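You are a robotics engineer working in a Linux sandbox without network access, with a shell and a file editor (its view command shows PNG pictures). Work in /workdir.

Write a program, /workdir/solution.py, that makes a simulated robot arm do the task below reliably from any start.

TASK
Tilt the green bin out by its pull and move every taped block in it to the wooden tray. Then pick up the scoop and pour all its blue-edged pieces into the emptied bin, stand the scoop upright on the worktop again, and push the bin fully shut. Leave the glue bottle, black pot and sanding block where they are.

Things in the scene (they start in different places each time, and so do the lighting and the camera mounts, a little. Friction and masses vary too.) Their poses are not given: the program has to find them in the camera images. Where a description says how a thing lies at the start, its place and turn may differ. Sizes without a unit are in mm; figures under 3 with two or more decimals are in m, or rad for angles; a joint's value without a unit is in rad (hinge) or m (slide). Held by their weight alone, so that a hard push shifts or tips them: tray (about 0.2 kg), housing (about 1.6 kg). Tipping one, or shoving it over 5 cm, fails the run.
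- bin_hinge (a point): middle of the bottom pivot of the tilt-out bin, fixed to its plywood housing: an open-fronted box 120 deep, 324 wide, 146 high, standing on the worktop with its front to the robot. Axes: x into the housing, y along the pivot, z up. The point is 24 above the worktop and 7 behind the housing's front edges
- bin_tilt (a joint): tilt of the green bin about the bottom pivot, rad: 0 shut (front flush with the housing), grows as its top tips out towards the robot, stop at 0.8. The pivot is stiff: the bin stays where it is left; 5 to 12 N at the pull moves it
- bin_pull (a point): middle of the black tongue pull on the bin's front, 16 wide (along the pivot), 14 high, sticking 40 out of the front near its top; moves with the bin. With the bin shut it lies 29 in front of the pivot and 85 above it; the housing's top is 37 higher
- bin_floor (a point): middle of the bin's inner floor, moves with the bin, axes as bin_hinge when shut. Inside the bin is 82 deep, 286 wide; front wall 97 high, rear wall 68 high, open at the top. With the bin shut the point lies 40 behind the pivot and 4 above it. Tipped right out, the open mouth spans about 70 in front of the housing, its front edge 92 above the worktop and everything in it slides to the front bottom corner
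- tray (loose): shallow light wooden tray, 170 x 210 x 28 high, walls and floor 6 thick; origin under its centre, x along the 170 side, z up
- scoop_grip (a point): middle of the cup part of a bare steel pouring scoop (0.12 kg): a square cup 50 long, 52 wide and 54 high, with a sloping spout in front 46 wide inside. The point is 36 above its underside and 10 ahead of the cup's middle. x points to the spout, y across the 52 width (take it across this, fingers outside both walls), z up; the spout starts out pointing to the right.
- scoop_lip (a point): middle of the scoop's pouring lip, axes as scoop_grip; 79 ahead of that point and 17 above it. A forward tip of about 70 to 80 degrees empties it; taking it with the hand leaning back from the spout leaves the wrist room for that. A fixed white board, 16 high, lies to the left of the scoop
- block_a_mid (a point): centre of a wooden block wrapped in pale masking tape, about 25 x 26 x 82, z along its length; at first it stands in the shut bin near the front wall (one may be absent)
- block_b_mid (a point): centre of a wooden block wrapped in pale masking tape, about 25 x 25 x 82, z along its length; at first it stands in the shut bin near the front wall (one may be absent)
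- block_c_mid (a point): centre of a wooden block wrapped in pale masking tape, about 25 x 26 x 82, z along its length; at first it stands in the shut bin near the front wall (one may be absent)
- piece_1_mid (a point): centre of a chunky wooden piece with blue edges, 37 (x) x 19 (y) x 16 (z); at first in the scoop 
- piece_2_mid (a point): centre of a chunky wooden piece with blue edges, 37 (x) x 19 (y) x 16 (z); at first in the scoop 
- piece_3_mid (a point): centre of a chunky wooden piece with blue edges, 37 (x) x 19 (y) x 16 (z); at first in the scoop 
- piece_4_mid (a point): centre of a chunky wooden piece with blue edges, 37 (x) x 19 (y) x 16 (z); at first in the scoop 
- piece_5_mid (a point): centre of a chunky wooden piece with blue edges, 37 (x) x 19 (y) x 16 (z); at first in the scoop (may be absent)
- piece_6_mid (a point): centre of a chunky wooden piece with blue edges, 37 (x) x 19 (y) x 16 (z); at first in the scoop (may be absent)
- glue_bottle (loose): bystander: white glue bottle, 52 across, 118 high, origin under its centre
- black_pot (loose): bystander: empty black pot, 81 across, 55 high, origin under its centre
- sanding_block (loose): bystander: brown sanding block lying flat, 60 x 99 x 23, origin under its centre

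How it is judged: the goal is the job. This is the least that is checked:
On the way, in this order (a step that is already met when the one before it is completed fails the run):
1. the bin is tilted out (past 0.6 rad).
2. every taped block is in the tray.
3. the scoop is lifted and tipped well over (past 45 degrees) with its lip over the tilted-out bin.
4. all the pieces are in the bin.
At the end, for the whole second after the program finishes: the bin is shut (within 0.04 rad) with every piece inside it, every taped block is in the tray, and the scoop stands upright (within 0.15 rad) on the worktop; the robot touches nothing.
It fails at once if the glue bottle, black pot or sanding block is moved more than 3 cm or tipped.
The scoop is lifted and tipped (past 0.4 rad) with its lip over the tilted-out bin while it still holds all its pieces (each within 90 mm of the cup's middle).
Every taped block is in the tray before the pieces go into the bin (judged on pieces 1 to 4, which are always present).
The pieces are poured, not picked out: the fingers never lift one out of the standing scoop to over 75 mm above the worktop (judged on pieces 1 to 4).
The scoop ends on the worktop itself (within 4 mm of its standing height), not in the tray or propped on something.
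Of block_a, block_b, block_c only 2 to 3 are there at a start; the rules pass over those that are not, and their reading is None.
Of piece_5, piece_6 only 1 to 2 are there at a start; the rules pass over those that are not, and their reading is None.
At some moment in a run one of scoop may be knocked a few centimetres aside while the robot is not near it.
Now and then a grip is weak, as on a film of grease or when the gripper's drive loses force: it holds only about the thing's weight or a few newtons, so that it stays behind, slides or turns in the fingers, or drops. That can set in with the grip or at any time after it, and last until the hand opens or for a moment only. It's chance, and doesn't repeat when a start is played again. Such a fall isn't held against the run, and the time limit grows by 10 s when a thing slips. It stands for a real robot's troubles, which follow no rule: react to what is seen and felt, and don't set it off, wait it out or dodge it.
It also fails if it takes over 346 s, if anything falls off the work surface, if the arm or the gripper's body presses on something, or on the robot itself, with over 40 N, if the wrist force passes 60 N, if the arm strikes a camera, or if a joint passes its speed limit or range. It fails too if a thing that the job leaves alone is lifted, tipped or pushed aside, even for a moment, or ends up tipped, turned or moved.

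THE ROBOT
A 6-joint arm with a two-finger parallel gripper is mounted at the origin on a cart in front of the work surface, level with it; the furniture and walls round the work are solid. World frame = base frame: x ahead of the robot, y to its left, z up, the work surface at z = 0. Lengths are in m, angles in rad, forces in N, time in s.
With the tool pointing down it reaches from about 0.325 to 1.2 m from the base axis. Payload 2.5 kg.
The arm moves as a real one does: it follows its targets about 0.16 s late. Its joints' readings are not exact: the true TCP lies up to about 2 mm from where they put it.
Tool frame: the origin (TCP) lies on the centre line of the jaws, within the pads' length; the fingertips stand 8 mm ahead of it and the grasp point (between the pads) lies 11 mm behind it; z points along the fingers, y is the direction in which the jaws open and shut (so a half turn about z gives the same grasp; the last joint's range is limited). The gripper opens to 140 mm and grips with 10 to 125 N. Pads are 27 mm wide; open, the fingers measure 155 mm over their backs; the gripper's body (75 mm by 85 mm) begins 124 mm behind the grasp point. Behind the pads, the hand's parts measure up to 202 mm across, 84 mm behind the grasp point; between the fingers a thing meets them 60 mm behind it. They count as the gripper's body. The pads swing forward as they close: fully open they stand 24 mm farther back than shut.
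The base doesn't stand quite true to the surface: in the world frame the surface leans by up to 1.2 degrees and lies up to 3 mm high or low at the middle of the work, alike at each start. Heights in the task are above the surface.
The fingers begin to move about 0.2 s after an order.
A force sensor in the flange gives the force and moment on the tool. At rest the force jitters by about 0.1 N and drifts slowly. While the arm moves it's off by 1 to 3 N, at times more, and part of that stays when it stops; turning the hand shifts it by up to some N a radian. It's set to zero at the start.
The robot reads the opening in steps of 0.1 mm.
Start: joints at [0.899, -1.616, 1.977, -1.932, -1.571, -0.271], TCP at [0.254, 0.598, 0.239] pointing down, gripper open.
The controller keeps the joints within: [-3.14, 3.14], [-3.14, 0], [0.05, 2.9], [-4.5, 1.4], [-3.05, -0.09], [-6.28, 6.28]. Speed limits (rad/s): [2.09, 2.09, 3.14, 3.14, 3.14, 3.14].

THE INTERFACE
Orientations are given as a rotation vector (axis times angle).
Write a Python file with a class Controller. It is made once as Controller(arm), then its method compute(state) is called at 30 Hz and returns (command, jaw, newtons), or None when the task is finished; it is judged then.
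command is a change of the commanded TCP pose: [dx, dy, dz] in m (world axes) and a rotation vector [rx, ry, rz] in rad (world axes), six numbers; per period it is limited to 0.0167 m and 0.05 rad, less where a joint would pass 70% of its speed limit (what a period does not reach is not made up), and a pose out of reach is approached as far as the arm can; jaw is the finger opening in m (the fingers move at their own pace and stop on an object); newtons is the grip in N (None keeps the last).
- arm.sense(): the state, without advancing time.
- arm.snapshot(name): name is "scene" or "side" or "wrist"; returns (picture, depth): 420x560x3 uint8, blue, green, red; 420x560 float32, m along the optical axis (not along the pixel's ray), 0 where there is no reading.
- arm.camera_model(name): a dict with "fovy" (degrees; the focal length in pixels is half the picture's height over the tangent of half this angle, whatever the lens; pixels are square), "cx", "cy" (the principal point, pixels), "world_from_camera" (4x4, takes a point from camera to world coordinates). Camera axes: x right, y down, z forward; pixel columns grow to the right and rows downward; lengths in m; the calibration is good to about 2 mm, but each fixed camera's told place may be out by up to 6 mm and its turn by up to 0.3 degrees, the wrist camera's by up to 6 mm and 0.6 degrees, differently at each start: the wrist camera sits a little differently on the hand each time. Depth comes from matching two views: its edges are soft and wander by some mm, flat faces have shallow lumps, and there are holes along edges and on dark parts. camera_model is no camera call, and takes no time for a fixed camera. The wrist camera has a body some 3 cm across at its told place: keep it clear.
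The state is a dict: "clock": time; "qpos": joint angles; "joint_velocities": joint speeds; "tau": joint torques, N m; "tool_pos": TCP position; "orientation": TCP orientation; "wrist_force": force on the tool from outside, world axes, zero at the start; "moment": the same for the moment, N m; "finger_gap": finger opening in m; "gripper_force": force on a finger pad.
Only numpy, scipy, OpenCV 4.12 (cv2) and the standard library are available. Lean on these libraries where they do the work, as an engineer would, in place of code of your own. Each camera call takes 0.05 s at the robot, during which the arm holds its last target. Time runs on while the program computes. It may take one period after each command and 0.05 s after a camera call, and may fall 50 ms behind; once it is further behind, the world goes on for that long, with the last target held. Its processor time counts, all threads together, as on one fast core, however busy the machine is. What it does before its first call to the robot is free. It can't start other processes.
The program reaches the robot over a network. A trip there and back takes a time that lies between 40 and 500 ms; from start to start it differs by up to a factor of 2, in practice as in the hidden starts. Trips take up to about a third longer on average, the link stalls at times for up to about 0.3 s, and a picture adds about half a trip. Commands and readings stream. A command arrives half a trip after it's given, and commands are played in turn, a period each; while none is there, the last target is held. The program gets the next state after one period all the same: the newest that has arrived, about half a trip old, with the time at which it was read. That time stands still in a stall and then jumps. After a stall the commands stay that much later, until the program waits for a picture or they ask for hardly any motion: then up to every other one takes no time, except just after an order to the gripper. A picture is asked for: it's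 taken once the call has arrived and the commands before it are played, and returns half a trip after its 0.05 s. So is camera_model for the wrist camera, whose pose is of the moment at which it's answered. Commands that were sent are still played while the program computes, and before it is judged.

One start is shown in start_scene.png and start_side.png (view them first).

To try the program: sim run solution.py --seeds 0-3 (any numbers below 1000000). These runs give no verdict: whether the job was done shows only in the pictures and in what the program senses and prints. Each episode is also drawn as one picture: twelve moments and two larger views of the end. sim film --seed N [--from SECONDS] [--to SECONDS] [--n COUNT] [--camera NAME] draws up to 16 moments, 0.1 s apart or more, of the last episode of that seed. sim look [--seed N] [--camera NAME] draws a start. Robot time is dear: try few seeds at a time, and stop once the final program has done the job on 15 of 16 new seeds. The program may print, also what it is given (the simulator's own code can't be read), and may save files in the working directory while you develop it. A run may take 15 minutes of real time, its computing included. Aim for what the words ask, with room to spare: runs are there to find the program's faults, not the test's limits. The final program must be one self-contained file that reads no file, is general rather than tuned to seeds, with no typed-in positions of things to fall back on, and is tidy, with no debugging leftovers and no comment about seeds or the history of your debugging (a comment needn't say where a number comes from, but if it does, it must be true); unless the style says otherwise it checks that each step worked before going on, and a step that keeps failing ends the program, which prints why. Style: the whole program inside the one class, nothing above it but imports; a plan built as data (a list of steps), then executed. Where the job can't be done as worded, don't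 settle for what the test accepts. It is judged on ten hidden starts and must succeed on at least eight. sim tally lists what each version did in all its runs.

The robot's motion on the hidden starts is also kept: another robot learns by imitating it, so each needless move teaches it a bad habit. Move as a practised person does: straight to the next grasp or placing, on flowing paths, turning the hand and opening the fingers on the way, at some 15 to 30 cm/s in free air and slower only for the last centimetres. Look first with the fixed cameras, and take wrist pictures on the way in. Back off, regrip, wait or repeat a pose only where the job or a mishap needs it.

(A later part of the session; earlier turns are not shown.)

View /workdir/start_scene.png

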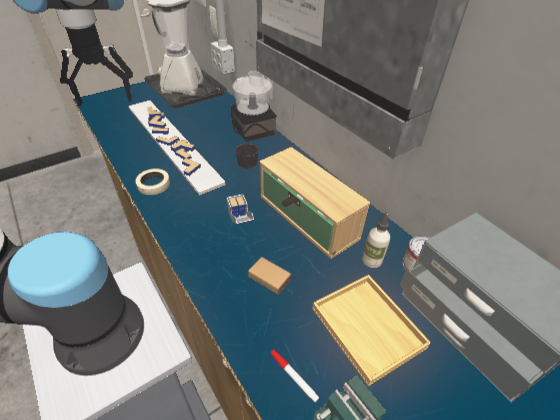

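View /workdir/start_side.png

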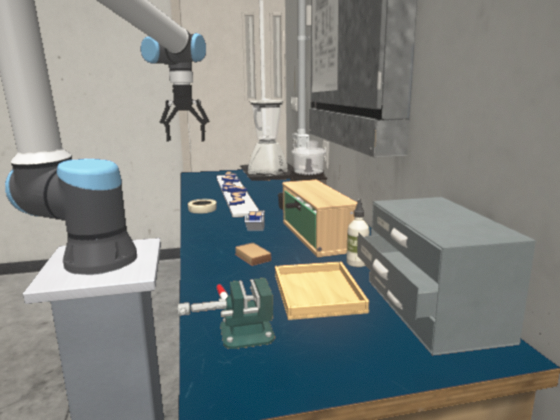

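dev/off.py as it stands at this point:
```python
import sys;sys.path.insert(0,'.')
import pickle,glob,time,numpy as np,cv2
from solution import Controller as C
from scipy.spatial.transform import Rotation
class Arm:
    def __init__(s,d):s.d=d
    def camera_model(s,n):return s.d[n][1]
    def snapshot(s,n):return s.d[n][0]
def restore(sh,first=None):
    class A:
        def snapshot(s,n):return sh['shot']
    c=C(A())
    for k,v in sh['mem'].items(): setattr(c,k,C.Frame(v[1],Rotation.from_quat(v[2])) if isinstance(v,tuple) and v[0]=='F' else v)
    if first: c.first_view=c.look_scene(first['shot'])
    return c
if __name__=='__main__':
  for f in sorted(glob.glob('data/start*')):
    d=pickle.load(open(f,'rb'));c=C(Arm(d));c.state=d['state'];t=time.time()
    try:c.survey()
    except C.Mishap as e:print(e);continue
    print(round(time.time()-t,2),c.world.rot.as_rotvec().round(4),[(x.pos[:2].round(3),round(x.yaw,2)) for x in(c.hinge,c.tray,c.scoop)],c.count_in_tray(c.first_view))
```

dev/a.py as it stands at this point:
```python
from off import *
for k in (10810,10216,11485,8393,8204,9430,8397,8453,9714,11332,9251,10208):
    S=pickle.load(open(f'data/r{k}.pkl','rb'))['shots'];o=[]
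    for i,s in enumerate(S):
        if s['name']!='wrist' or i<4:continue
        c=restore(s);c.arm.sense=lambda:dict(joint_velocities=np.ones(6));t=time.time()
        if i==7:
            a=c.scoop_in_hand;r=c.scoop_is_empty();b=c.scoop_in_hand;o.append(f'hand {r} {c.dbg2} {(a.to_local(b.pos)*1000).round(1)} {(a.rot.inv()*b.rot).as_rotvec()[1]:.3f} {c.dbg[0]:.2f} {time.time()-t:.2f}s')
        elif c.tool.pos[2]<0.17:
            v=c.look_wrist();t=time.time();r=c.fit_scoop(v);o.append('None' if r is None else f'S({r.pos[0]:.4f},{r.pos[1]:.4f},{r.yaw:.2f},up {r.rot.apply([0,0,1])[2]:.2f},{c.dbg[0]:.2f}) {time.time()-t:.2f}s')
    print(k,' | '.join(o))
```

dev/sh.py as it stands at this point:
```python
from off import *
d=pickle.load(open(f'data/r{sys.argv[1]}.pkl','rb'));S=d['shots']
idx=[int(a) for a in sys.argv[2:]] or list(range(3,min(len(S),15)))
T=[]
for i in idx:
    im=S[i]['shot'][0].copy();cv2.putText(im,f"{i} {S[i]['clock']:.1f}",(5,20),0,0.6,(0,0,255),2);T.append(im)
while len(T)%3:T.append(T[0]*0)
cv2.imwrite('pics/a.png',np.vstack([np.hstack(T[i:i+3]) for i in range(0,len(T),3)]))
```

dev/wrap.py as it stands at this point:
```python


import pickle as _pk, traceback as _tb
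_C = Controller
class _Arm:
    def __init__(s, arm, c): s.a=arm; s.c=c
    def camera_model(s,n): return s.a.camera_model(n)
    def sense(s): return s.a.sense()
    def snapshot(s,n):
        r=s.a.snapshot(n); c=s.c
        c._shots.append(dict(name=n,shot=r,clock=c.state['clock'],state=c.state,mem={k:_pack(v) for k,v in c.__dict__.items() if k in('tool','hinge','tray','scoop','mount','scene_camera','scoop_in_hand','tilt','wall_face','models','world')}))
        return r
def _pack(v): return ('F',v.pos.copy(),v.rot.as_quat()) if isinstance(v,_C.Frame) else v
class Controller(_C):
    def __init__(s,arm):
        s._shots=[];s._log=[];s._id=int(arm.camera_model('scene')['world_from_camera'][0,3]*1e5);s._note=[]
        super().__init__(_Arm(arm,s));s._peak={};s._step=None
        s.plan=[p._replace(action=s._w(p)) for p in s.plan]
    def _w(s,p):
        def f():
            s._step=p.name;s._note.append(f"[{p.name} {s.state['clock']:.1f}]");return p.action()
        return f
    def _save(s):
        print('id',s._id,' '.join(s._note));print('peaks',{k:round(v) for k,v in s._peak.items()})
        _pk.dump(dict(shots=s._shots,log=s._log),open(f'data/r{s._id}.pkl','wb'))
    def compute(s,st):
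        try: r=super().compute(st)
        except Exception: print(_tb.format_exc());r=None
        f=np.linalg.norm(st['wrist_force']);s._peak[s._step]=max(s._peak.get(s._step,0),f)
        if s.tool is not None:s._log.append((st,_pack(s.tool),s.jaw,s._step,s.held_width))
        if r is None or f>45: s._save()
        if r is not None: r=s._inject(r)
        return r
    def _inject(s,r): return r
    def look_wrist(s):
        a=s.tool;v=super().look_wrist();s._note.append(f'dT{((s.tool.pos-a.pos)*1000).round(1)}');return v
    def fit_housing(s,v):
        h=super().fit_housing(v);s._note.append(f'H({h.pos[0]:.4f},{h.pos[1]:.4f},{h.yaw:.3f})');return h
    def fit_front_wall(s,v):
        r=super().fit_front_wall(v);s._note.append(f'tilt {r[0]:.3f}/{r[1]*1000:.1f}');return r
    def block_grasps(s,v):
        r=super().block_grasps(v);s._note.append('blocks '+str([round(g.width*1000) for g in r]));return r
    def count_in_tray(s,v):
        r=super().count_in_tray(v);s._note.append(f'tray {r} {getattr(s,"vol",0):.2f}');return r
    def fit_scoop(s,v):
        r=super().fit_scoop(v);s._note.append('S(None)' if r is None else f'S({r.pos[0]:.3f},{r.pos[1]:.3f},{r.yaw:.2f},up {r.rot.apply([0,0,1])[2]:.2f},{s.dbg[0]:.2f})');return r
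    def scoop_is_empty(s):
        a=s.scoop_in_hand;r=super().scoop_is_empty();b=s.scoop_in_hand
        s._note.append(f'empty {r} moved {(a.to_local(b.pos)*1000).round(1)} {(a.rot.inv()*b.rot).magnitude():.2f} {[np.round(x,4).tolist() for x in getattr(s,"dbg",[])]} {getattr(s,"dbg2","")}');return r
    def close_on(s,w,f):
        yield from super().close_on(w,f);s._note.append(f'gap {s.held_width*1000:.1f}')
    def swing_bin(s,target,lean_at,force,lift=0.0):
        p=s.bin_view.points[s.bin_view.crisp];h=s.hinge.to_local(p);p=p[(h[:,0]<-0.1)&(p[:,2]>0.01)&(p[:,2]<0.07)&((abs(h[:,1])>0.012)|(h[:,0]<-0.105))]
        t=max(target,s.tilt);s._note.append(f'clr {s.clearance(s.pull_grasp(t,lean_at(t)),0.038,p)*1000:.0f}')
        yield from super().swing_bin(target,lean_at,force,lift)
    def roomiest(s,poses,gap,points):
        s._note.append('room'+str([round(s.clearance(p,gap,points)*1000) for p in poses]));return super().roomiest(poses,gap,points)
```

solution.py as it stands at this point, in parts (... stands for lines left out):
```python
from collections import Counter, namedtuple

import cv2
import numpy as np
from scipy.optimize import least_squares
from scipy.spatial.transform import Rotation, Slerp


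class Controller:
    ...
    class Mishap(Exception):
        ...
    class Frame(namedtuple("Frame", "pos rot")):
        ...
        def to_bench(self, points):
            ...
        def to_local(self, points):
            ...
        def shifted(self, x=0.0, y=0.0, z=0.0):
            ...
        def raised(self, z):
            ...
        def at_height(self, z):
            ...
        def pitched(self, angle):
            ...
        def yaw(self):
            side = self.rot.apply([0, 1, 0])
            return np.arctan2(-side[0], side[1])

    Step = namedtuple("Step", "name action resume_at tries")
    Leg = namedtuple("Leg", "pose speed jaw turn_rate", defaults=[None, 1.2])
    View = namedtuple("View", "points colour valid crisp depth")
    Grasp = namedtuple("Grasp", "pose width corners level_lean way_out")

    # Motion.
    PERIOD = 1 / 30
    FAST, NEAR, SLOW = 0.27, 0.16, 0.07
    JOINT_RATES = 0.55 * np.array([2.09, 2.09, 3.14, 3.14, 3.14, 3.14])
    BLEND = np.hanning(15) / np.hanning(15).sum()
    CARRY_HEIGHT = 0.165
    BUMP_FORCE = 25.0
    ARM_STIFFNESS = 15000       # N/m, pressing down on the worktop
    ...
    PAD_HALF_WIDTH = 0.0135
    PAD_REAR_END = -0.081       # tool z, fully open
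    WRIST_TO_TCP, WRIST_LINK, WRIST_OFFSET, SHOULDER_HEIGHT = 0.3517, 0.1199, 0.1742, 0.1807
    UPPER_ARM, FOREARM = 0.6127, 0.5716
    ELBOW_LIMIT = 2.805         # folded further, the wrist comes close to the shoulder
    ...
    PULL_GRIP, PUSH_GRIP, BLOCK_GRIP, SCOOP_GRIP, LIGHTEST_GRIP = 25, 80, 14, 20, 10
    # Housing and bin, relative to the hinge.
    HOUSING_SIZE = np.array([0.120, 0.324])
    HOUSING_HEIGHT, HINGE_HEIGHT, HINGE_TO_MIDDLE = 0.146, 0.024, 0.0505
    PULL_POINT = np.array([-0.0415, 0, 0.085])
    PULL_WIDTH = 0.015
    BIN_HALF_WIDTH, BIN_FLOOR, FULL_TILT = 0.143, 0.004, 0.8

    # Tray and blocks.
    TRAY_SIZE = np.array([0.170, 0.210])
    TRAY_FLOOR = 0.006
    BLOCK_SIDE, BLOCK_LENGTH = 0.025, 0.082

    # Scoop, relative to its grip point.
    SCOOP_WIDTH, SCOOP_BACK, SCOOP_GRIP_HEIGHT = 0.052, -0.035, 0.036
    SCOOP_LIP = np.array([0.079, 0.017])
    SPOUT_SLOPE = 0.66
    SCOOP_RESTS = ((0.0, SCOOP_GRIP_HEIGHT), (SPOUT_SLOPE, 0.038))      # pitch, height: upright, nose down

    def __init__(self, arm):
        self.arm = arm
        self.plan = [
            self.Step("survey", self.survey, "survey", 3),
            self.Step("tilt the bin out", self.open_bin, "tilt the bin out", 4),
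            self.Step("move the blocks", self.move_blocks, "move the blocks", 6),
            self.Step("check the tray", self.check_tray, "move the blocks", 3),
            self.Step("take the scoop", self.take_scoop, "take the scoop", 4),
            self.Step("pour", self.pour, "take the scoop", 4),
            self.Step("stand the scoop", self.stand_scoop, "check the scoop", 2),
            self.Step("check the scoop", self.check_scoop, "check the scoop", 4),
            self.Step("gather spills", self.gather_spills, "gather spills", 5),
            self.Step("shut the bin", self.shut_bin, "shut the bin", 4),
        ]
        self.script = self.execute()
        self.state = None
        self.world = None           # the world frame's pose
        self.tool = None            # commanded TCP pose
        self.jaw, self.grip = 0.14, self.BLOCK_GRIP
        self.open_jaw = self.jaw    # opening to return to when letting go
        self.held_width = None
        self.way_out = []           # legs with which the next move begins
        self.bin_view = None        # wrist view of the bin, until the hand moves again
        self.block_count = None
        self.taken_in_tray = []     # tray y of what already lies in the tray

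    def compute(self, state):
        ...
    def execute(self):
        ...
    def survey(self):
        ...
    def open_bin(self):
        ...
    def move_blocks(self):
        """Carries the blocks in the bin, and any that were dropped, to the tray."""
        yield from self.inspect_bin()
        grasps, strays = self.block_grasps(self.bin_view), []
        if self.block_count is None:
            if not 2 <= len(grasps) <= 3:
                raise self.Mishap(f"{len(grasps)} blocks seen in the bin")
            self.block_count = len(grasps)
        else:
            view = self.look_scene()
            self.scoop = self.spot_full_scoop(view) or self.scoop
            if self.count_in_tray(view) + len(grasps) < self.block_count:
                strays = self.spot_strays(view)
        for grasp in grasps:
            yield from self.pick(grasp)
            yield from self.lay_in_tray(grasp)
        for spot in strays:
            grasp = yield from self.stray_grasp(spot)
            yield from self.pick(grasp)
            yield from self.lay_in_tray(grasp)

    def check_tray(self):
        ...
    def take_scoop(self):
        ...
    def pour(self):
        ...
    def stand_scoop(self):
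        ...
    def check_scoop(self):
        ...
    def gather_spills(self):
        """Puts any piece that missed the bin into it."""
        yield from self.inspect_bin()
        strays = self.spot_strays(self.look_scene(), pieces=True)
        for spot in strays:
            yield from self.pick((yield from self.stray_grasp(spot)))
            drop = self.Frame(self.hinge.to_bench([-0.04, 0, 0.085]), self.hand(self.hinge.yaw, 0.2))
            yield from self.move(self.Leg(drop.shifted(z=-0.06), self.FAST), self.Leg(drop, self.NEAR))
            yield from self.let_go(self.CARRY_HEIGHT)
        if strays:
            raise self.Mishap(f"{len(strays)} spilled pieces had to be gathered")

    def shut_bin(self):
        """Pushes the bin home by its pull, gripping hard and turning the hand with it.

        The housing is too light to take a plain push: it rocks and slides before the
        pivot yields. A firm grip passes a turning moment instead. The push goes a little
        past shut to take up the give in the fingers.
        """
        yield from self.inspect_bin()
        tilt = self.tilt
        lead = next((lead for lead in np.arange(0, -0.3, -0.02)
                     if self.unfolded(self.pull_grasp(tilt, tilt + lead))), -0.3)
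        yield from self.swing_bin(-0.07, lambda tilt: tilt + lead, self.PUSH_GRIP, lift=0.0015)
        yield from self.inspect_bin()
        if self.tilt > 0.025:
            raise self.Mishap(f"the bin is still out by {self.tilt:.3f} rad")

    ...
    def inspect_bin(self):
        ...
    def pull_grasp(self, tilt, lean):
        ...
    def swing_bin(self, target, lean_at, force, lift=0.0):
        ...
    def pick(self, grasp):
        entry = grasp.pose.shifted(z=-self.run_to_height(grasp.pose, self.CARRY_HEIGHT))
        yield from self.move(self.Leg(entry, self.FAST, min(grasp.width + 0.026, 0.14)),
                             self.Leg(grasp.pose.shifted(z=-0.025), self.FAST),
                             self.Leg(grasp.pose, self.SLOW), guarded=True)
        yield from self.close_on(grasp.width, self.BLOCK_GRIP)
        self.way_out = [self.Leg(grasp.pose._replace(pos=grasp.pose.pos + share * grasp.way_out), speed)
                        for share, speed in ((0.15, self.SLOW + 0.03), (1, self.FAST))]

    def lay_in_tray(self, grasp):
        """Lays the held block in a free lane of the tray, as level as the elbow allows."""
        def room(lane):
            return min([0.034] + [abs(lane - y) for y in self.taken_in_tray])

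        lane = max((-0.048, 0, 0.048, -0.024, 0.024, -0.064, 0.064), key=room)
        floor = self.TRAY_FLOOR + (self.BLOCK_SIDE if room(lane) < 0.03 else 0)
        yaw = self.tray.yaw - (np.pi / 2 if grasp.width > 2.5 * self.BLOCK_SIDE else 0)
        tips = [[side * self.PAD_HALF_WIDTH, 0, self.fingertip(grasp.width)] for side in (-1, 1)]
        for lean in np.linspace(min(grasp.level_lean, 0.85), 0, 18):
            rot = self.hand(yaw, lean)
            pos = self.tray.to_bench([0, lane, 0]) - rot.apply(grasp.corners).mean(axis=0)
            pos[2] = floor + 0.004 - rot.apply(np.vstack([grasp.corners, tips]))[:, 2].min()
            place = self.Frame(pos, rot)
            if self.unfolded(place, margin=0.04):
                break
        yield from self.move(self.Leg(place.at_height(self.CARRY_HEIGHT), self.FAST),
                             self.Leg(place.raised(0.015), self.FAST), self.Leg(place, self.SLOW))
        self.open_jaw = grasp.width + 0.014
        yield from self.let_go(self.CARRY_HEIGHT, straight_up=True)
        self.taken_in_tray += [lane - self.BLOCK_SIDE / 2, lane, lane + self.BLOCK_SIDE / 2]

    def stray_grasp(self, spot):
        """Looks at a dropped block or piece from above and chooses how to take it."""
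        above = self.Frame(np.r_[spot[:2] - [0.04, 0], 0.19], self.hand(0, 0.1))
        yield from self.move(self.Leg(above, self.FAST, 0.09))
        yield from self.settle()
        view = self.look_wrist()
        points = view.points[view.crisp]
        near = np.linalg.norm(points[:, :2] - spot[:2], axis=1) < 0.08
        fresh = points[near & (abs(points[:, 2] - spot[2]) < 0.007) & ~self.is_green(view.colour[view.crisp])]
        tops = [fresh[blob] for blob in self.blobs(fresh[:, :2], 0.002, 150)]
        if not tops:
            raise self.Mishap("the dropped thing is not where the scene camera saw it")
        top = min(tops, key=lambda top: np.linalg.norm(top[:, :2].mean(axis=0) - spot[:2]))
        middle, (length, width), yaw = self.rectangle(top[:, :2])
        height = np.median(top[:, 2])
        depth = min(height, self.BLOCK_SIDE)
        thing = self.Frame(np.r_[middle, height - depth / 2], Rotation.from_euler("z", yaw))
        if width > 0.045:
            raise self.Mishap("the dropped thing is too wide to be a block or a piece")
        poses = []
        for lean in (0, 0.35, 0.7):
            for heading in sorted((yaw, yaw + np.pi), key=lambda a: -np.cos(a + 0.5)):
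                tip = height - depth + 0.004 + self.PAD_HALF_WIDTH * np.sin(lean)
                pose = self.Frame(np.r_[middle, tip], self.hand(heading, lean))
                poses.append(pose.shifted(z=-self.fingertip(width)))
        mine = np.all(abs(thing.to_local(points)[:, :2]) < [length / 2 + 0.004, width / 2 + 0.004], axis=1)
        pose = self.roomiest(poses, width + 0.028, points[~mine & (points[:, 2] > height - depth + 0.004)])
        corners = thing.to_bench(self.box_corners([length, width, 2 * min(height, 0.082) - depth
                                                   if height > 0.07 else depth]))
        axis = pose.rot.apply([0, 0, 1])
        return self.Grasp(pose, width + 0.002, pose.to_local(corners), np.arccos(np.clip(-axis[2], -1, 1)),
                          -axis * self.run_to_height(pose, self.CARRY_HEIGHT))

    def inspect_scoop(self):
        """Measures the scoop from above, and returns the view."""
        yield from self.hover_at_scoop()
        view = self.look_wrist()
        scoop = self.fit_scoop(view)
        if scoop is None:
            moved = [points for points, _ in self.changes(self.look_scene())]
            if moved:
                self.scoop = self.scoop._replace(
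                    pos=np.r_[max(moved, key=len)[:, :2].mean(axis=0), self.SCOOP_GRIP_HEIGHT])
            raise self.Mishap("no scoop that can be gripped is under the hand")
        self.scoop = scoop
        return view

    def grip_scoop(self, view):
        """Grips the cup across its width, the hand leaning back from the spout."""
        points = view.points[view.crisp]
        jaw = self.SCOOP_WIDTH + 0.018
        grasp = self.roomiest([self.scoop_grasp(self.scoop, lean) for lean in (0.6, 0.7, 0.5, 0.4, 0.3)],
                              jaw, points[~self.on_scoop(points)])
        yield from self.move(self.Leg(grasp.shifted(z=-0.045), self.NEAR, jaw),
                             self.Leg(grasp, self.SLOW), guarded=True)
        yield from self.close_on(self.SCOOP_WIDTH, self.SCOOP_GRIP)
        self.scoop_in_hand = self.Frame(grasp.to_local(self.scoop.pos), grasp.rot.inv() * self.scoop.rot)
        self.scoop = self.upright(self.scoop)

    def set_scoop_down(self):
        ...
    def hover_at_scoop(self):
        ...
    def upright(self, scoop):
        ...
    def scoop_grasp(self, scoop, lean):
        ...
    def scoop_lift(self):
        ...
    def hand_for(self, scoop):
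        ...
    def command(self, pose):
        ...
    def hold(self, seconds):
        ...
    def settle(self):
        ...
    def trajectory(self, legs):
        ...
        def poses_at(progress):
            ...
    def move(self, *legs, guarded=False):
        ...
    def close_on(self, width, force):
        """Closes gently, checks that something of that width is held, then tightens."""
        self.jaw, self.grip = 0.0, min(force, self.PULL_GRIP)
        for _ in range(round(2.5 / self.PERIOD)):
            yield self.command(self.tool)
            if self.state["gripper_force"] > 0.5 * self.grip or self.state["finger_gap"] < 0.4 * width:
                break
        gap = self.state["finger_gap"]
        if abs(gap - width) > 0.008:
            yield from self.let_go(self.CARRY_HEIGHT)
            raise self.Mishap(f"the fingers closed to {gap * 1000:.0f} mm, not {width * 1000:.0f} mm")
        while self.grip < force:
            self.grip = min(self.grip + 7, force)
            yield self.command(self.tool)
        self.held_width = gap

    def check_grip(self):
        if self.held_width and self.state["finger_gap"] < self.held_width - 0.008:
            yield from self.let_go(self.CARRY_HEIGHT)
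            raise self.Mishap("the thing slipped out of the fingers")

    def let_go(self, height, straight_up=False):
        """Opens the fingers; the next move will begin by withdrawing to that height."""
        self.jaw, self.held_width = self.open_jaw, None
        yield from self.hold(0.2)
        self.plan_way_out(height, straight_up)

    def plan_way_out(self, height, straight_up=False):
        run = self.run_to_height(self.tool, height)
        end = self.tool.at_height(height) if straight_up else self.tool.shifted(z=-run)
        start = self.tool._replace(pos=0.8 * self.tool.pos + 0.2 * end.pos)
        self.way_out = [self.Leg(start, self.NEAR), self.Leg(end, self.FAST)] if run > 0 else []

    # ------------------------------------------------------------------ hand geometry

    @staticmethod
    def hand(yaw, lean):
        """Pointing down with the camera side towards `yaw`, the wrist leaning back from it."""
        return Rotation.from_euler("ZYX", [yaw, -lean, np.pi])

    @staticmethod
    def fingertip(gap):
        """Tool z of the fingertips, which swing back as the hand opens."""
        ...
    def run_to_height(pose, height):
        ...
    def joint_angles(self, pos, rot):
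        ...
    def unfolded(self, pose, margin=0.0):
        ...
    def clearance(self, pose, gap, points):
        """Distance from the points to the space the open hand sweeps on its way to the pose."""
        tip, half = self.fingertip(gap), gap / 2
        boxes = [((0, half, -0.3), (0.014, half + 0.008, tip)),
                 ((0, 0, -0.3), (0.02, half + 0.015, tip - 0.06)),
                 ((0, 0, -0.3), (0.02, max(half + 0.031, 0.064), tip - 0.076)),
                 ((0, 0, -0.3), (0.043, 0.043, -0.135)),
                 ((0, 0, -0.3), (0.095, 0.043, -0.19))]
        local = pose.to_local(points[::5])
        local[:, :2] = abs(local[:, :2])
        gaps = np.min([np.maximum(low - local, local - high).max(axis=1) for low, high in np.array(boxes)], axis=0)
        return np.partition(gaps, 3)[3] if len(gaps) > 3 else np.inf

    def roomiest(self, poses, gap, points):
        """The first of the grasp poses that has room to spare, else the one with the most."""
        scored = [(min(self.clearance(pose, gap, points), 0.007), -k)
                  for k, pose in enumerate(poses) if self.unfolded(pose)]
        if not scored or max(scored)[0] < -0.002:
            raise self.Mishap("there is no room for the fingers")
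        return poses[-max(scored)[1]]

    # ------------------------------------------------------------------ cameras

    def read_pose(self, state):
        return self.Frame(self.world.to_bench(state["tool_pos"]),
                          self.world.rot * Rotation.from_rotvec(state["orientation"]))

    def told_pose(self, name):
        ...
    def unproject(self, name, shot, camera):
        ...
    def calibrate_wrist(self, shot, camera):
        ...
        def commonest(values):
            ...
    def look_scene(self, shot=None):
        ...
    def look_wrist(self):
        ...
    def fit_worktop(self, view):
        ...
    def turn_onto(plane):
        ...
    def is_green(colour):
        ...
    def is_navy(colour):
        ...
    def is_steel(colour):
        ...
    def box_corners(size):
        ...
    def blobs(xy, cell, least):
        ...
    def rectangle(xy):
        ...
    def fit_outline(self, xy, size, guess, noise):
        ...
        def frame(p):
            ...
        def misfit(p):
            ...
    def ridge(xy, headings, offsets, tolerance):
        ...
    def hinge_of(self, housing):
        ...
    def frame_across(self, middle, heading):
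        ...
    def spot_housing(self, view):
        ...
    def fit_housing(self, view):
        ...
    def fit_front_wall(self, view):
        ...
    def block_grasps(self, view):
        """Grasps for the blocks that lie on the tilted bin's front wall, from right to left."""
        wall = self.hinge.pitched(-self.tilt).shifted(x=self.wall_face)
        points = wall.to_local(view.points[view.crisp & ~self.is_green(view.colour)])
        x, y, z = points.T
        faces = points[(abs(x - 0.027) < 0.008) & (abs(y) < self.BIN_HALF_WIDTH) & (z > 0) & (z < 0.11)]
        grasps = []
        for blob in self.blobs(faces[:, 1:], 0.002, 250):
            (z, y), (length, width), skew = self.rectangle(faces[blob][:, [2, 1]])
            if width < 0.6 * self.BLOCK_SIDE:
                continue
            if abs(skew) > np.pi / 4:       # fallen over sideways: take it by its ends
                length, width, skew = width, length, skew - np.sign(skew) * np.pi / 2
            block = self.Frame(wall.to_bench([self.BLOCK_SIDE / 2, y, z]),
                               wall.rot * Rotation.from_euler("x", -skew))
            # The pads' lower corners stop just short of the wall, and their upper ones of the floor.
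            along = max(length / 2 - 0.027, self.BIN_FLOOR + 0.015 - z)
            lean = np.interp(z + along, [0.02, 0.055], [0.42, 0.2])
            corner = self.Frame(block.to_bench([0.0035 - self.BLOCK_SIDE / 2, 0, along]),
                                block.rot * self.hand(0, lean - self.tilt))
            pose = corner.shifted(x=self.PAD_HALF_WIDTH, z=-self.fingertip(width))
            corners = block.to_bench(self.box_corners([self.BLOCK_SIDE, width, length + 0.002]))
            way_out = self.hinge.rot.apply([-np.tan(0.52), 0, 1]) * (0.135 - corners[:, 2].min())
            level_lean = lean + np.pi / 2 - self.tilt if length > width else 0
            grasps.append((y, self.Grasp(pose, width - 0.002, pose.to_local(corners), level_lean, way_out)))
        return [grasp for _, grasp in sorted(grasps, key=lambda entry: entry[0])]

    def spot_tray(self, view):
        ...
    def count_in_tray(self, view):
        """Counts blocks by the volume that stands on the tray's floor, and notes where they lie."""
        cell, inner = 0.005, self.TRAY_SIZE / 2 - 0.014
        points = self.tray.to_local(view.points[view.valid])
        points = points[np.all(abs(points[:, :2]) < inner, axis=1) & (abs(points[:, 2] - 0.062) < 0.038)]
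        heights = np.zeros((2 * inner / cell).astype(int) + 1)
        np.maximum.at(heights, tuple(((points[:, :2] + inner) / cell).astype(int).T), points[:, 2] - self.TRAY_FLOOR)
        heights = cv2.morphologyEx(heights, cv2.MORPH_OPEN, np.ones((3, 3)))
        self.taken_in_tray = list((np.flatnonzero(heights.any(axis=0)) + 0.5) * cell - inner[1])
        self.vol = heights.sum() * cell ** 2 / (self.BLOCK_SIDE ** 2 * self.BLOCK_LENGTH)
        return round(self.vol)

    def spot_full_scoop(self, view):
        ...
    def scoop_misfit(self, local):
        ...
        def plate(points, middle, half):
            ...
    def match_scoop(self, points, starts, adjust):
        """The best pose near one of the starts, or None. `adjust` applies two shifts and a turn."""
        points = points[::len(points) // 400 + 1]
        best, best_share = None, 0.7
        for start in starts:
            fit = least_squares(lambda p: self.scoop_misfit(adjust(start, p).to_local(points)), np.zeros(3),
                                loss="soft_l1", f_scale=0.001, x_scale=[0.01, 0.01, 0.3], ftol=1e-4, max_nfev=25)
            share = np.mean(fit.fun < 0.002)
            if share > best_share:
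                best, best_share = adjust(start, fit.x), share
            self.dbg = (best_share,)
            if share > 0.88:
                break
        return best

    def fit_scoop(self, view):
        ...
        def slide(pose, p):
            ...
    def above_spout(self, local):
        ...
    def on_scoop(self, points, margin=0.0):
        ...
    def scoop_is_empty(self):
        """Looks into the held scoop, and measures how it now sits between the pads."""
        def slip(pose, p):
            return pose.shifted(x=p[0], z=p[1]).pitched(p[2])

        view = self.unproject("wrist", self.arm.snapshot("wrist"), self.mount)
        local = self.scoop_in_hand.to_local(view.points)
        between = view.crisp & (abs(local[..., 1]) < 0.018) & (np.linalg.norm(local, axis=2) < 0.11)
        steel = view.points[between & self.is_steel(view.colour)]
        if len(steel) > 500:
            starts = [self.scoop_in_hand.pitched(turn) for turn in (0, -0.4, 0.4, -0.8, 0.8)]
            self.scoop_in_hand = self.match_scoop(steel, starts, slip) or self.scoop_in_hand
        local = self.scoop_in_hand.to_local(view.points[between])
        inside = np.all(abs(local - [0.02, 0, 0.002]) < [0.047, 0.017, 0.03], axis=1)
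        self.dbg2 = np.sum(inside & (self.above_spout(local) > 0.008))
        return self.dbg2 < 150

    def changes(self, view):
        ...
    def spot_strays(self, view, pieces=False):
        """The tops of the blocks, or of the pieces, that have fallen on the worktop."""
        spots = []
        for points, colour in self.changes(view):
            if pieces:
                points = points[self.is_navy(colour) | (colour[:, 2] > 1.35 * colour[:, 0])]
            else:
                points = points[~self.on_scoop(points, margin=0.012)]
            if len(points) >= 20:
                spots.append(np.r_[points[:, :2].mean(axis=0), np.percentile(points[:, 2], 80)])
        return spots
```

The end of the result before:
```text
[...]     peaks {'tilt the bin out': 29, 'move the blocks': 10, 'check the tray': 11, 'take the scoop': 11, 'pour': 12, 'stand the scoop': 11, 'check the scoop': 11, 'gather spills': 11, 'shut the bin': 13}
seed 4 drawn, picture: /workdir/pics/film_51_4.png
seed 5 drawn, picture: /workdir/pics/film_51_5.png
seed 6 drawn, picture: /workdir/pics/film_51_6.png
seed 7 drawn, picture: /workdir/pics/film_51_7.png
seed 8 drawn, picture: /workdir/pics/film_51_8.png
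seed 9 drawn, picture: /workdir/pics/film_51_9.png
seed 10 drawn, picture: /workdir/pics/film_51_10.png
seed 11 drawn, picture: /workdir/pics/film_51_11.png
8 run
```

```bash
cd /workdir; cat > dev/a.py <<'E'
from off import *
T=[]
for k,ts in ((10810,(30.4,34.0,36.5,46.5,78.5)),(8397,(31.3,35.8)),(8393,(45,52))):
    S=pickle.load(open(f'data/r{k}.pkl','rb'))['shots'];print([(i,s['name'][:2],round(s['clock'],1)) for i,s in enumerate(S)])
    for t in ts:
        i=min((j for j in range(len(S)) if S[j]['name']=='wrist'),key=lambda j:abs(S[j]['clock']-t))
        im=S[i]['shot'][0].copy();cv2.putText(im,f"{k} {i} {S[i]['clock']:.1f}",(5,20),0,0.6,(0,0,255),2);T.append(im)
cv2.imwrite('pics/a.png',np.vstack([np.hstack(T[i:i+3]) for i in range(0,len(T),3)]))
E
python3 dev/a.py
```

View /workdir/pics/a.png

```text
[(0, 'sc', 0.0), (1, 'si', 0.0), (2, 'wr', 0.0), (3, 'wr', 4.9), (4, 'wr', 10.5), (5, 'wr', 22.5), (6, 'sc', 22.5), (7, 'wr', 30.4), (8, 'wr', 32.0), (9, 'sc', 32.0), (10, 'wr', 34.0), (11, 'wr', 35.6), (12, 'sc', 35.6), (13, 'wr', 37.8), (14, 'wr', 44.2), (15, 'sc', 44.2), (16, 'wr', 46.5), (17, 'wr', 48.4), (18, 'sc', 48.4), (19, 'wr', 50.5), (20, 'sc', 61.5), (21, 'wr', 61.5), (22, 'wr', 68.8), (23, 'wr', 73.4), (24, 'wr', 76.2), (25, 'sc', 76.2), (26, 'wr', 78.5), (27, 'wr', 80.4), (28, 'sc', 80.4), (29, 'wr', 86.9)]
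[(0, 'sc', 0.0), (1, 'si', 0.0), (2, 'wr', 0.0), (3, 'wr', 4.5), (4, 'wr', 10.1), (5, 'wr', 16.5), (6, 'sc', 16.5), (7, 'wr', 31.3), (8, 'wr', 33.3), (9, 'sc', 33.3), (10, 'wr', 35.8), (11, 'wr', 37.8), (12, 'sc', 37.8), (13, 'wr', 40.2), (14, 'wr', 42.1), (15, 'sc', 42.1), (16, 'wr', 44.6), (17, 'wr', 46.5), (18, 'sc', 46.5), (19, 'wr', 49.0)]
[(0, 'sc', 0.0), (1, 'si', 0.0), (2, 'wr', 0.0), (3, 'wr', 4.7), (4, 'wr', 10.3), (5, 'sc', 28.1), (6, 'wr', 28.1), (7, 'wr', 35.1), (8, 'wr', 39.9), (9, 'wr', 43.3), (10, 'sc', 43.3), (11, 'wr', 45.5), (12, 'wr', 52.4), (13, 'wr', 61.3), (14, 'sc', 61.3), (15, 'wr', 67.8)]
```

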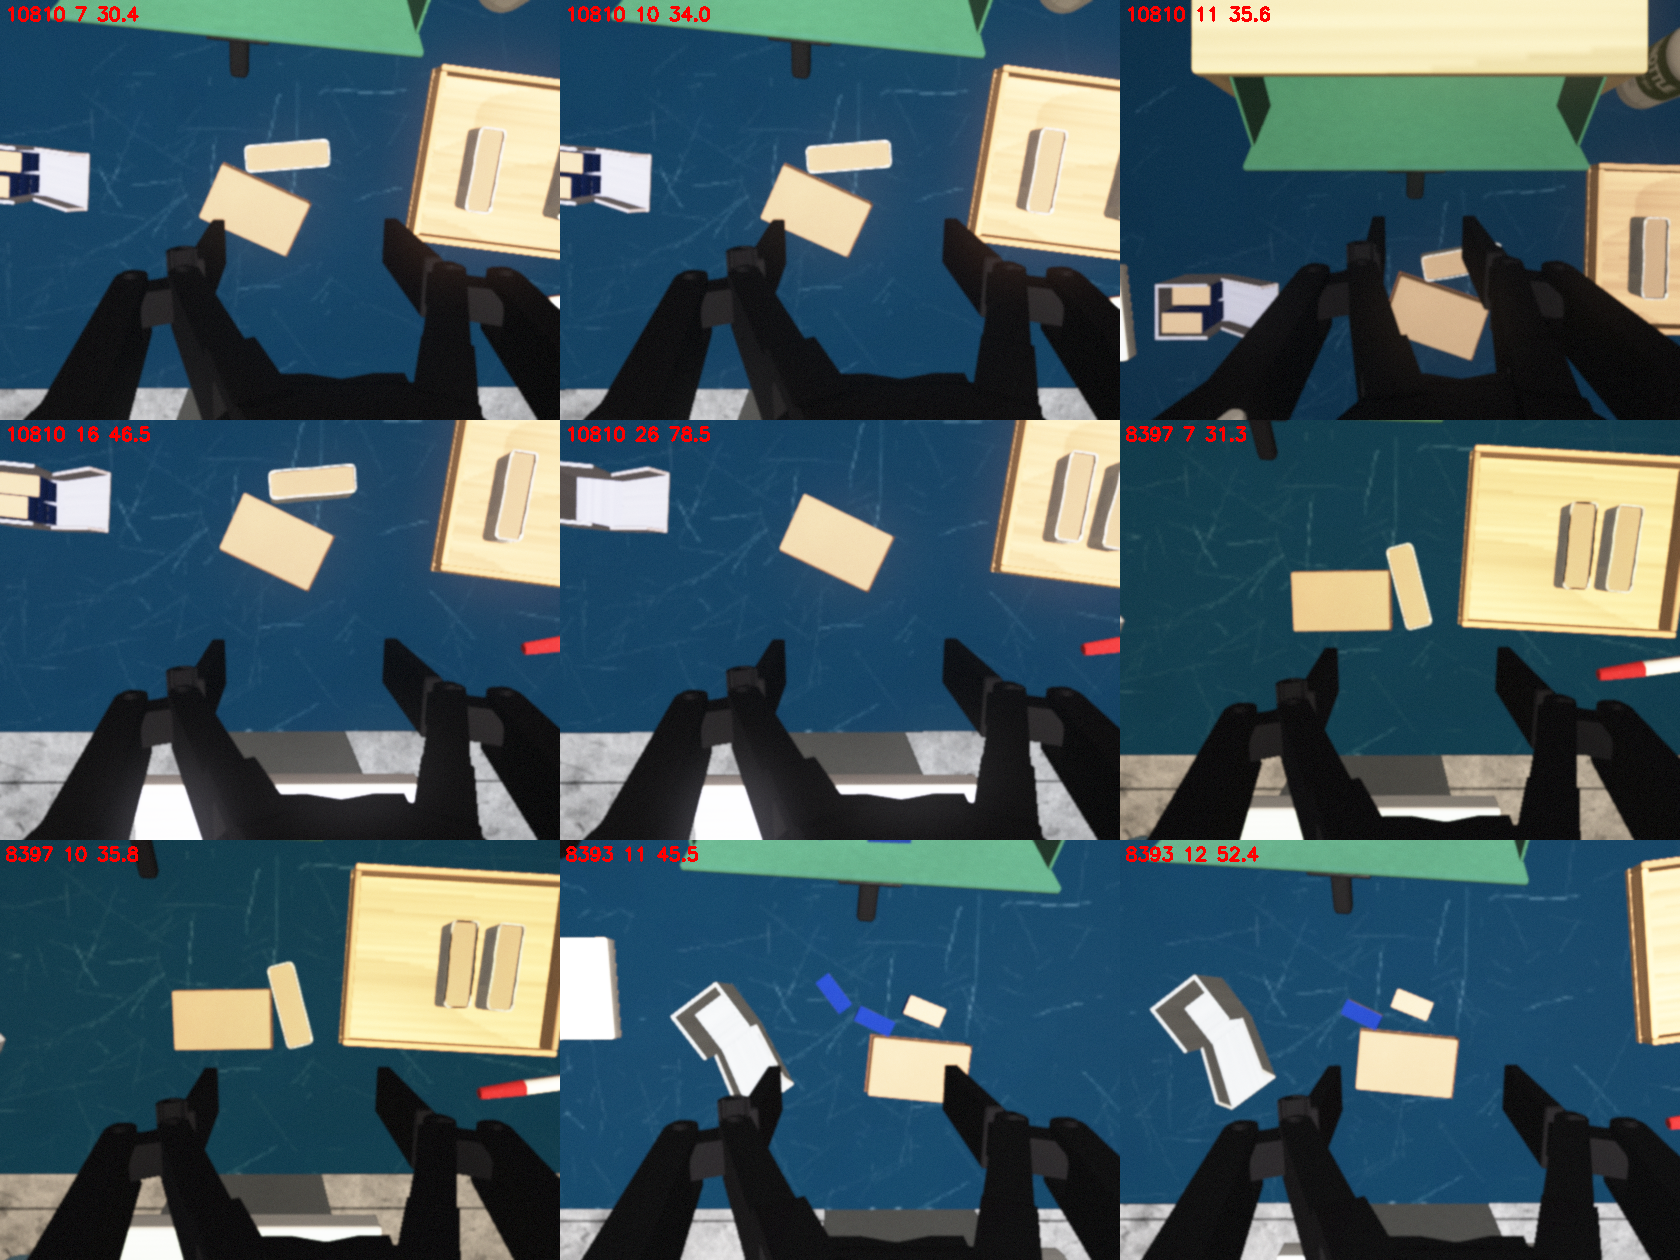

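```bash
cd /workdir; python3 - <<'E'
s=open('solution.py').read()
def rep(a,b,n=1):
    global s
    assert s.count(a)==n,a
    s=s.replace(a,b)
def cut(a,b,new):
    global s
    i=s.index(a);j=s.index(b,i) if b else len(s);s=s[:i]+new+s[j:]
rep('"pose width corners level_lean way_out"','"pose jaw width corners level_lean way_out"')
rep("    BLOCK_SIDE, BLOCK_LENGTH = 0.025, 0.082\n","    BLOCK_SIDE, BLOCK_LENGTH = 0.025, 0.082\n    SANDING_BLOCK = np.array([0.099, 0.060, 0.023])\n")
rep("    # Tray and blocks.","    # Tray, taped blocks and sanding block.")
rep("already lies in the tray\n","already lies in the tray\n        self.empty_spots = []       # where a closer look found no dropped thing\n")
rep('''            grasp = yield from self.stray_grasp(spot)
            yield from self.pick(grasp)
            yield from self.lay_in_tray(grasp)
''','''            grasp = yield from self.inspect_stray(spot)
            if grasp:
                yield from self.pick(grasp)
                yield from self.lay_in_tray(grasp)
''')
cut("            yield from self.pick((yield from self.stray_grasp","    def shut_bin(",'''            grasp = yield from self.inspect_stray(spot)
            if grasp:
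                yield from self.pick(grasp)
                yield from self.drop_in_bin()
        if strays:
            raise self.Mishap("something lay on the worktop, so it has to be checked again")

''')
rep("self.Leg(entry, self.FAST, min(grasp.width + 0.026, 0.14))","self.Leg(entry, self.FAST, grasp.jaw)")
rep("self.Grasp(pose, width - 0.002, pose.to_local(corners), level_lean, way_out)))",
    "self.Grasp(pose, min(width + 0.024, 0.14), width - 0.002, pose.to_local(corners),\n                                         level_lean, way_out)))")
rep('''        yield from self.move(self.Leg(place.at_height(self.CARRY_HEIGHT), self.FAST),
                             self.Leg(place.raised(0.015), self.FAST), self.Leg(place, self.SLOW))
        self.open_jaw = grasp.width + 0.014
        yield from self.let_go(self.CARRY_HEIGHT, straight_up=True)
''','''        towards_bin = (self.hinge.pos - place.pos) * [0, 1, 0]
        overhead = place._replace(pos=place.pos + np.clip(towards_bin, -0.03, 0.03)).at_height(self.CARRY_HEIGHT)
        yield from self.move(self.Leg(overhead, self.FAST), self.Leg(place.raised(0.04), self.FAST),
                             self.Leg(place.raised(0.012), self.NEAR), self.Leg(place, self.SLOW))
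        self.open_jaw = grasp.width + 0.014
        yield from self.let_go()
        self.way_out = [self.Leg(place.raised(0.035), self.NEAR), self.Leg(overhead, self.FAST)]
''')
cut("    def stray_grasp(","    def inspect_scoop(",'''    def drop_in_bin(self):
        drop = self.Frame(self.hinge.to_bench([-0.04, 0, 0.095]), self.hand(self.hinge.yaw, 0.2))
        yield from self.move(self.Leg(drop.shifted(z=-0.05), self.FAST), self.Leg(drop, self.NEAR))
        yield from self.let_go()

    def inspect_stray(self, spot):
        """Looks at a dropped block or piece from above. Returns a grasp, or None if nothing is there."""
        yield from self.move(self.Leg(self.Frame(np.r_[spot - [0.04, 0], 0.19], self.hand(0, 0.1)), self.FAST, 0.09))
        yield from self.settle()
        view = self.look_wrist()
        found = self.fit_stray(view, spot)
        if found is None:
            self.empty_spots.append(spot)
            return None
        thing, size = found
        points = view.points[view.crisp]
        local = thing.to_local(points)
        others = points[np.any(abs(local[:, :2]) > size[:2] / 2 + 0.004, axis=1) & (local[:, 2] > 0.004 - size[2] / 2)]
        return self.roomiest(self.stray_grasps(thing, size), others, least=0.001)

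    def stray_grasps(self, thing, size):
        """Grasps on a loose box, best first: across its middle, across either end, then by its ends."""
        corners = thing.to_bench(self.box_corners(size))
        deepest = max(size[2] / 2 - self.BLOCK_SIDE, -size[2] / 2) + 0.004
        holds = [(0, size[1], along * size[0]) for along in (0, 0.3, -0.3)] + [(np.pi / 2, size[0], 0)]
        grasps = []
        for lean, spare, (turn, width, along) in product((0, 0.35, 0.7), (0.024, 0.012), holds):
            tip = thing.to_bench([along, 0, deepest + self.PAD_HALF_WIDTH * np.sin(lean)])
            for yaw in sorted(thing.yaw + turn + np.array([0, np.pi]), key=lambda yaw: -np.cos(yaw + 0.5)):
                pose = self.Frame(tip, self.hand(yaw, lean)).shifted(z=-self.fingertip(width))
                way_out = pose.rot.apply([0, 0, -self.run_to_height(pose, self.CARRY_HEIGHT + size[2] / 2)])
                grasps.append(self.Grasp(pose, width + spare, width, pose.to_local(corners), lean, way_out))
        return grasps

''')
rep("from collections import Counter, namedtuple\n","from collections import Counter, namedtuple\nfrom itertools import product\n")
rep('''        grasp = self.roomiest([self.scoop_grasp(self.scoop, lean) for lean in (0.6, 0.7, 0.5, 0.4, 0.3)],
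                              jaw, points[~self.on_scoop(points)])
''','''        options = [(self.scoop_grasp(self.scoop, lean), self.SCOOP_WIDTH + spare)
                   for spare in (0.018, 0.01) for lean in (0.6, 0.7, 0.5, 0.4, 0.3)]
        grasp, jaw = self.roomiest(options, points[~self.on_scoop(points)], least=-0.003)
''')
rep("        jaw = self.SCOOP_WIDTH + 0.018\n","")
cut("    def roomiest(","    # ------------------------------------------------------------------ cameras",'''    def roomiest(self, options, points, least):
        """Of options that begin (pose, jaw), the first with room to spare, else the one with the most."""
        best = None
        for option in options:
            pose, jaw = option[:2]
            room = self.clearance(pose, jaw, points) if self.unfolded(pose) else -np.inf
            if room > 0.005:
                return option
            if room > least:
                best, least = option, room
        if best is None:
            raise self.Mishap("there is no room for the fingers")
        return best

''')
rep("points[::5])","points[points[:, 2] > 0.004][::3])")
cut("    def check_grip(","    # ------------------------------------------------------------------ hand geometry",'''    def check_grip(self):
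        if self.held_width is None:
            return
        if self.state["finger_gap"] < self.held_width - 0.008:
            yield from self.let_go()
            raise self.Mishap("the thing slipped out of the fingers")
        if self.grip == self.PUSH_GRIP and self.state["gripper_force"] < 0.15 * self.grip:
            yield from self.let_go()
            raise self.Mishap("the grip on the pull lost its force")

    def let_go(self, height=CARRY_HEIGHT):
        """Opens the fingers; the next move will begin by withdrawing to that height."""
        self.jaw, self.held_width = self.open_jaw, None
        yield from self.hold(0.2)
        self.plan_way_out(height)

    def plan_way_out(self, height):
        run = self.run_to_height(self.tool, height)
        self.way_out = [self.Leg(self.tool.shifted(z=-share * run), speed)
                        for share, speed in ((0.2, self.NEAR), (1, self.FAST))]

''')
s=s.replace("self.let_go(self.CARRY_HEIGHT)","self.let_go()")
rep('''        self.vol = heights.sum() * cell ** 2 / (self.BLOCK_SIDE ** 2 * self.BLOCK_LENGTH)
        return round(self.vol)
''','''        return round(heights.sum() * cell ** 2 / (self.BLOCK_SIDE ** 2 * self.BLOCK_LENGTH) - 0.1)
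''')
rep("            self.dbg = (best_share,)\n","")
rep('''        self.dbg2 = np.sum(inside & (self.above_spout(local) > 0.008))
        return self.dbg2 < 150
''','''        return np.sum(inside & (self.above_spout(local) > 0.008)) < 150
''')
rep('"""The tops of the blocks, or of the pieces, that have fallen on the worktop."""','"""Where blocks, or pieces, have fallen on the worktop."""')
rep('''                spots.append(np.r_[points[:, :2].mean(axis=0), np.percentile(points[:, 2], 80)])
        return spots
''','''                spots.append(points[:, :2].mean(axis=0))
        return [spot for spot in spots if all(np.linalg.norm(spot - empty) > 0.02 for empty in self.empty_spots)]

    def on_sanding_block(self, points):
        """Which of a wrist view's points belong to the sanding block, known from the first view."""
        half, top = self.SANDING_BLOCK[:2] / 2, self.SANDING_BLOCK[2]
        first = self.first_view.points[self.first_view.crisp & (abs(self.first_view.points[..., 2] - top) < 0.005)]
        first = first[np.any(abs(self.tray.to_local(first)[:, :2]) > self.TRAY_SIZE / 2 + 0.006, axis=1)]
        outlines = [self.rectangle(first[blob, :2]) for blob in self.blobs(first[:, :2], 0.004, 200)]
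        if not outlines:
            return np.zeros(len(points), bool)
        middle, _, heading = min(outlines, key=lambda outline: abs(outline[1] - 2 * half).sum())
        level, shifts = points[abs(points[:, 2] - top) < 0.002], np.arange(-0.014, 0.0141, 0.001)
        fits = []
        for turn in np.arange(-0.1, 0.101, 0.025):
            frame = self.Frame(np.r_[middle, 0], Rotation.from_euler("z", heading + turn))
            along, across = (abs(frame.to_local(level).T[:2, None] - shifts[:, None]) < half[:, None, None] - 0.001)
            covered = along.astype(np.float32) @ across.astype(np.float32).T
            row, col = np.unravel_index(covered.argmax(), covered.shape)
            fits.append((covered.max(), frame.shifted(shifts[row], shifts[col])))
        block = max(fits, key=lambda fit: fit[0])[1]
        return np.all(abs(block.to_local(points)) < [*(half + 0.002), top + 0.004], axis=1)

    def fit_stray(self, view, spot):
        """The middle frame and size of the block or piece nearest the spot, or None."""
        near = np.linalg.norm(view.points[..., :2] - spot, axis=2) < 0.15
        points = view.points[view.crisp & near & (abs(view.points[..., 2] - 0.05) < 0.039) & ~self.is_green(view.colour)]
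        in_tray = np.all(abs(self.tray.to_local(points)[:, :2]) < self.TRAY_SIZE / 2 + 0.004, axis=1)
        points = points[~self.on_sanding_block(points) & ~in_tray & (self.scoop_misfit(self.scoop.to_local(points)) > 0.006)]
        at_spot = points[np.linalg.norm(points[:, :2] - spot, axis=1) < 0.03]
        if len(at_spot) < 60:
            return None
        level = points[abs(points[:, 2] - np.percentile(at_spot[:, 2], 80)) < 0.006]
        tops = [level[blob] for blob in self.blobs(level[:, :2], 0.0015, 120)]
        for top in sorted(tops, key=lambda top: np.linalg.norm(top[:, :2].mean(axis=0) - spot)):
            middle, sides, yaw = self.rectangle(top[:, :2])
            if 0.009 < sides[1] < 0.036 and sides[0] < 0.1 and np.linalg.norm(middle - spot) < 0.05:
                height = np.median(top[:, 2])
                thick = height if height > 0.07 else min(height, self.BLOCK_SIDE)       # on end, or lying
                return self.Frame(np.r_[middle, height - thick / 2], Rotation.from_euler("z", yaw)), np.r_[sides, thick]
        return None
''')
open('solution.py','w').write(s)
w=open('dev/wrap.py').read()
w=w.replace(",{s.dbg[0]:.2f})",")")
i=w.index("    def roomiest(");w=w[:i]+'''    def roomiest(s,o,points,least):
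        r=super().roomiest(o,points,least);s._note.append(f'room {[x is r for x in o].index(True)}:{s.clearance(r[0],r[1],points)*1000:.0f}');return r
'''
open('dev/wrap.py','w').write(w)
E
cat > dev/a.py <<'E'
from off import *
for k,ii in ((10810,(7,10,13,16,19,26)),(8397,(7,10,13)),(8393,(11,12))):
    S=pickle.load(open(f'data/r{k}.pkl','rb'))['shots']
    for i in ii:
        c=restore(S[i],S[0] if 0 else None);c.first_view=c.look_scene(S[0]['shot']);c.arm.sense=lambda:dict(joint_velocities=np.ones(6));spot=c.tool.pos[:2]+[0.04,0]
        c.move=lambda *a,**k:iter(());c.settle=lambda:iter(());t=time.time()
        f=c.fit_stray(c.look_wrist(),spot)
        try: next(c.inspect_stray(spot))
        except StopIteration as e: g=e.value
        except C.Mishap as e: g=None;print(e)
        print(k,i,spot.round(3),f and (f[0].pos.round(3),round(f[0].yaw,2),f[1].round(3)),g and (g.pose.pos.round(3),round(g.pose.yaw,2),round(g.jaw,3),g.level_lean),round(time.time()-t,2))
E
python3 dev/a.py
```

```text
10810 7 [ 0.458 -0.04 ] (array([ 0.466, -0.034,  0.011]), np.float64(-1.48), array([0.08 , 0.027, 0.023])) (array([ 0.468, -0.058,  0.012]), np.float64(1.66), np.float64(0.051), 0) 0.43
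10810 10 [ 0.459 -0.039] (array([ 0.467, -0.034,  0.011]), np.float64(-1.52), array([0.08 , 0.025, 0.023])) (array([ 0.468, -0.058,  0.012]), np.float64(1.62), np.float64(0.049), 0) 0.37
10810 13 [ 0.458 -0.038] (array([ 0.467, -0.034,  0.011]), np.float64(-1.51), array([0.08 , 0.025, 0.023])) (array([ 0.469, -0.058,  0.012]), np.float64(1.64), np.float64(0.049), 0) 0.31
10810 16 [ 0.37  -0.016] None None 0.34
10810 19 [ 0.457 -0.041] (array([ 0.467, -0.034,  0.011]), np.float64(-1.48), array([0.08 , 0.025, 0.023])) (array([ 0.469, -0.058,  0.012]), np.float64(1.66), np.float64(0.049), 0) 0.53
10810 26 [ 0.37  -0.017] None None 0.35
8397 7 [ 0.392 -0.057] (array([ 0.394, -0.057,  0.011]), np.float64(0.27), array([0.08 , 0.024, 0.023])) (array([ 0.394, -0.057,  0.006]), np.float64(1.84), np.float64(0.104), 0) 0.51
8397 10 [ 0.391 -0.057] (array([ 0.395, -0.057,  0.011]), np.float64(0.25), array([0.08 , 0.023, 0.023])) (array([ 0.395, -0.057,  0.006]), np.float64(1.82), np.float64(0.104), 0) 0.51
8397 13 [ 0.392 -0.057] (array([ 0.394, -0.057,  0.011]), np.float64(0.26), array([0.081, 0.023, 0.023])) (array([ 0.394, -0.057,  0.006]), np.float64(1.83), np.float64(0.105), 0) 0.54
8393 11 [0.43  0.081] (array([0.444, 0.099, 0.01 ]), np.float64(0.64), array([0.036, 0.014, 0.019])) (array([0.444, 0.099, 0.012]), np.float64(-2.5), np.float64(0.038), 0) 0.4
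8393 12 [0.423 0.009] (array([0.426, 0.01 , 0.008]), np.float64(1.2), array([0.035, 0.019, 0.016])) (array([0.426, 0.01 , 0.011]), np.float64(2.77), np.float64(0.059), 0) 0.41
```

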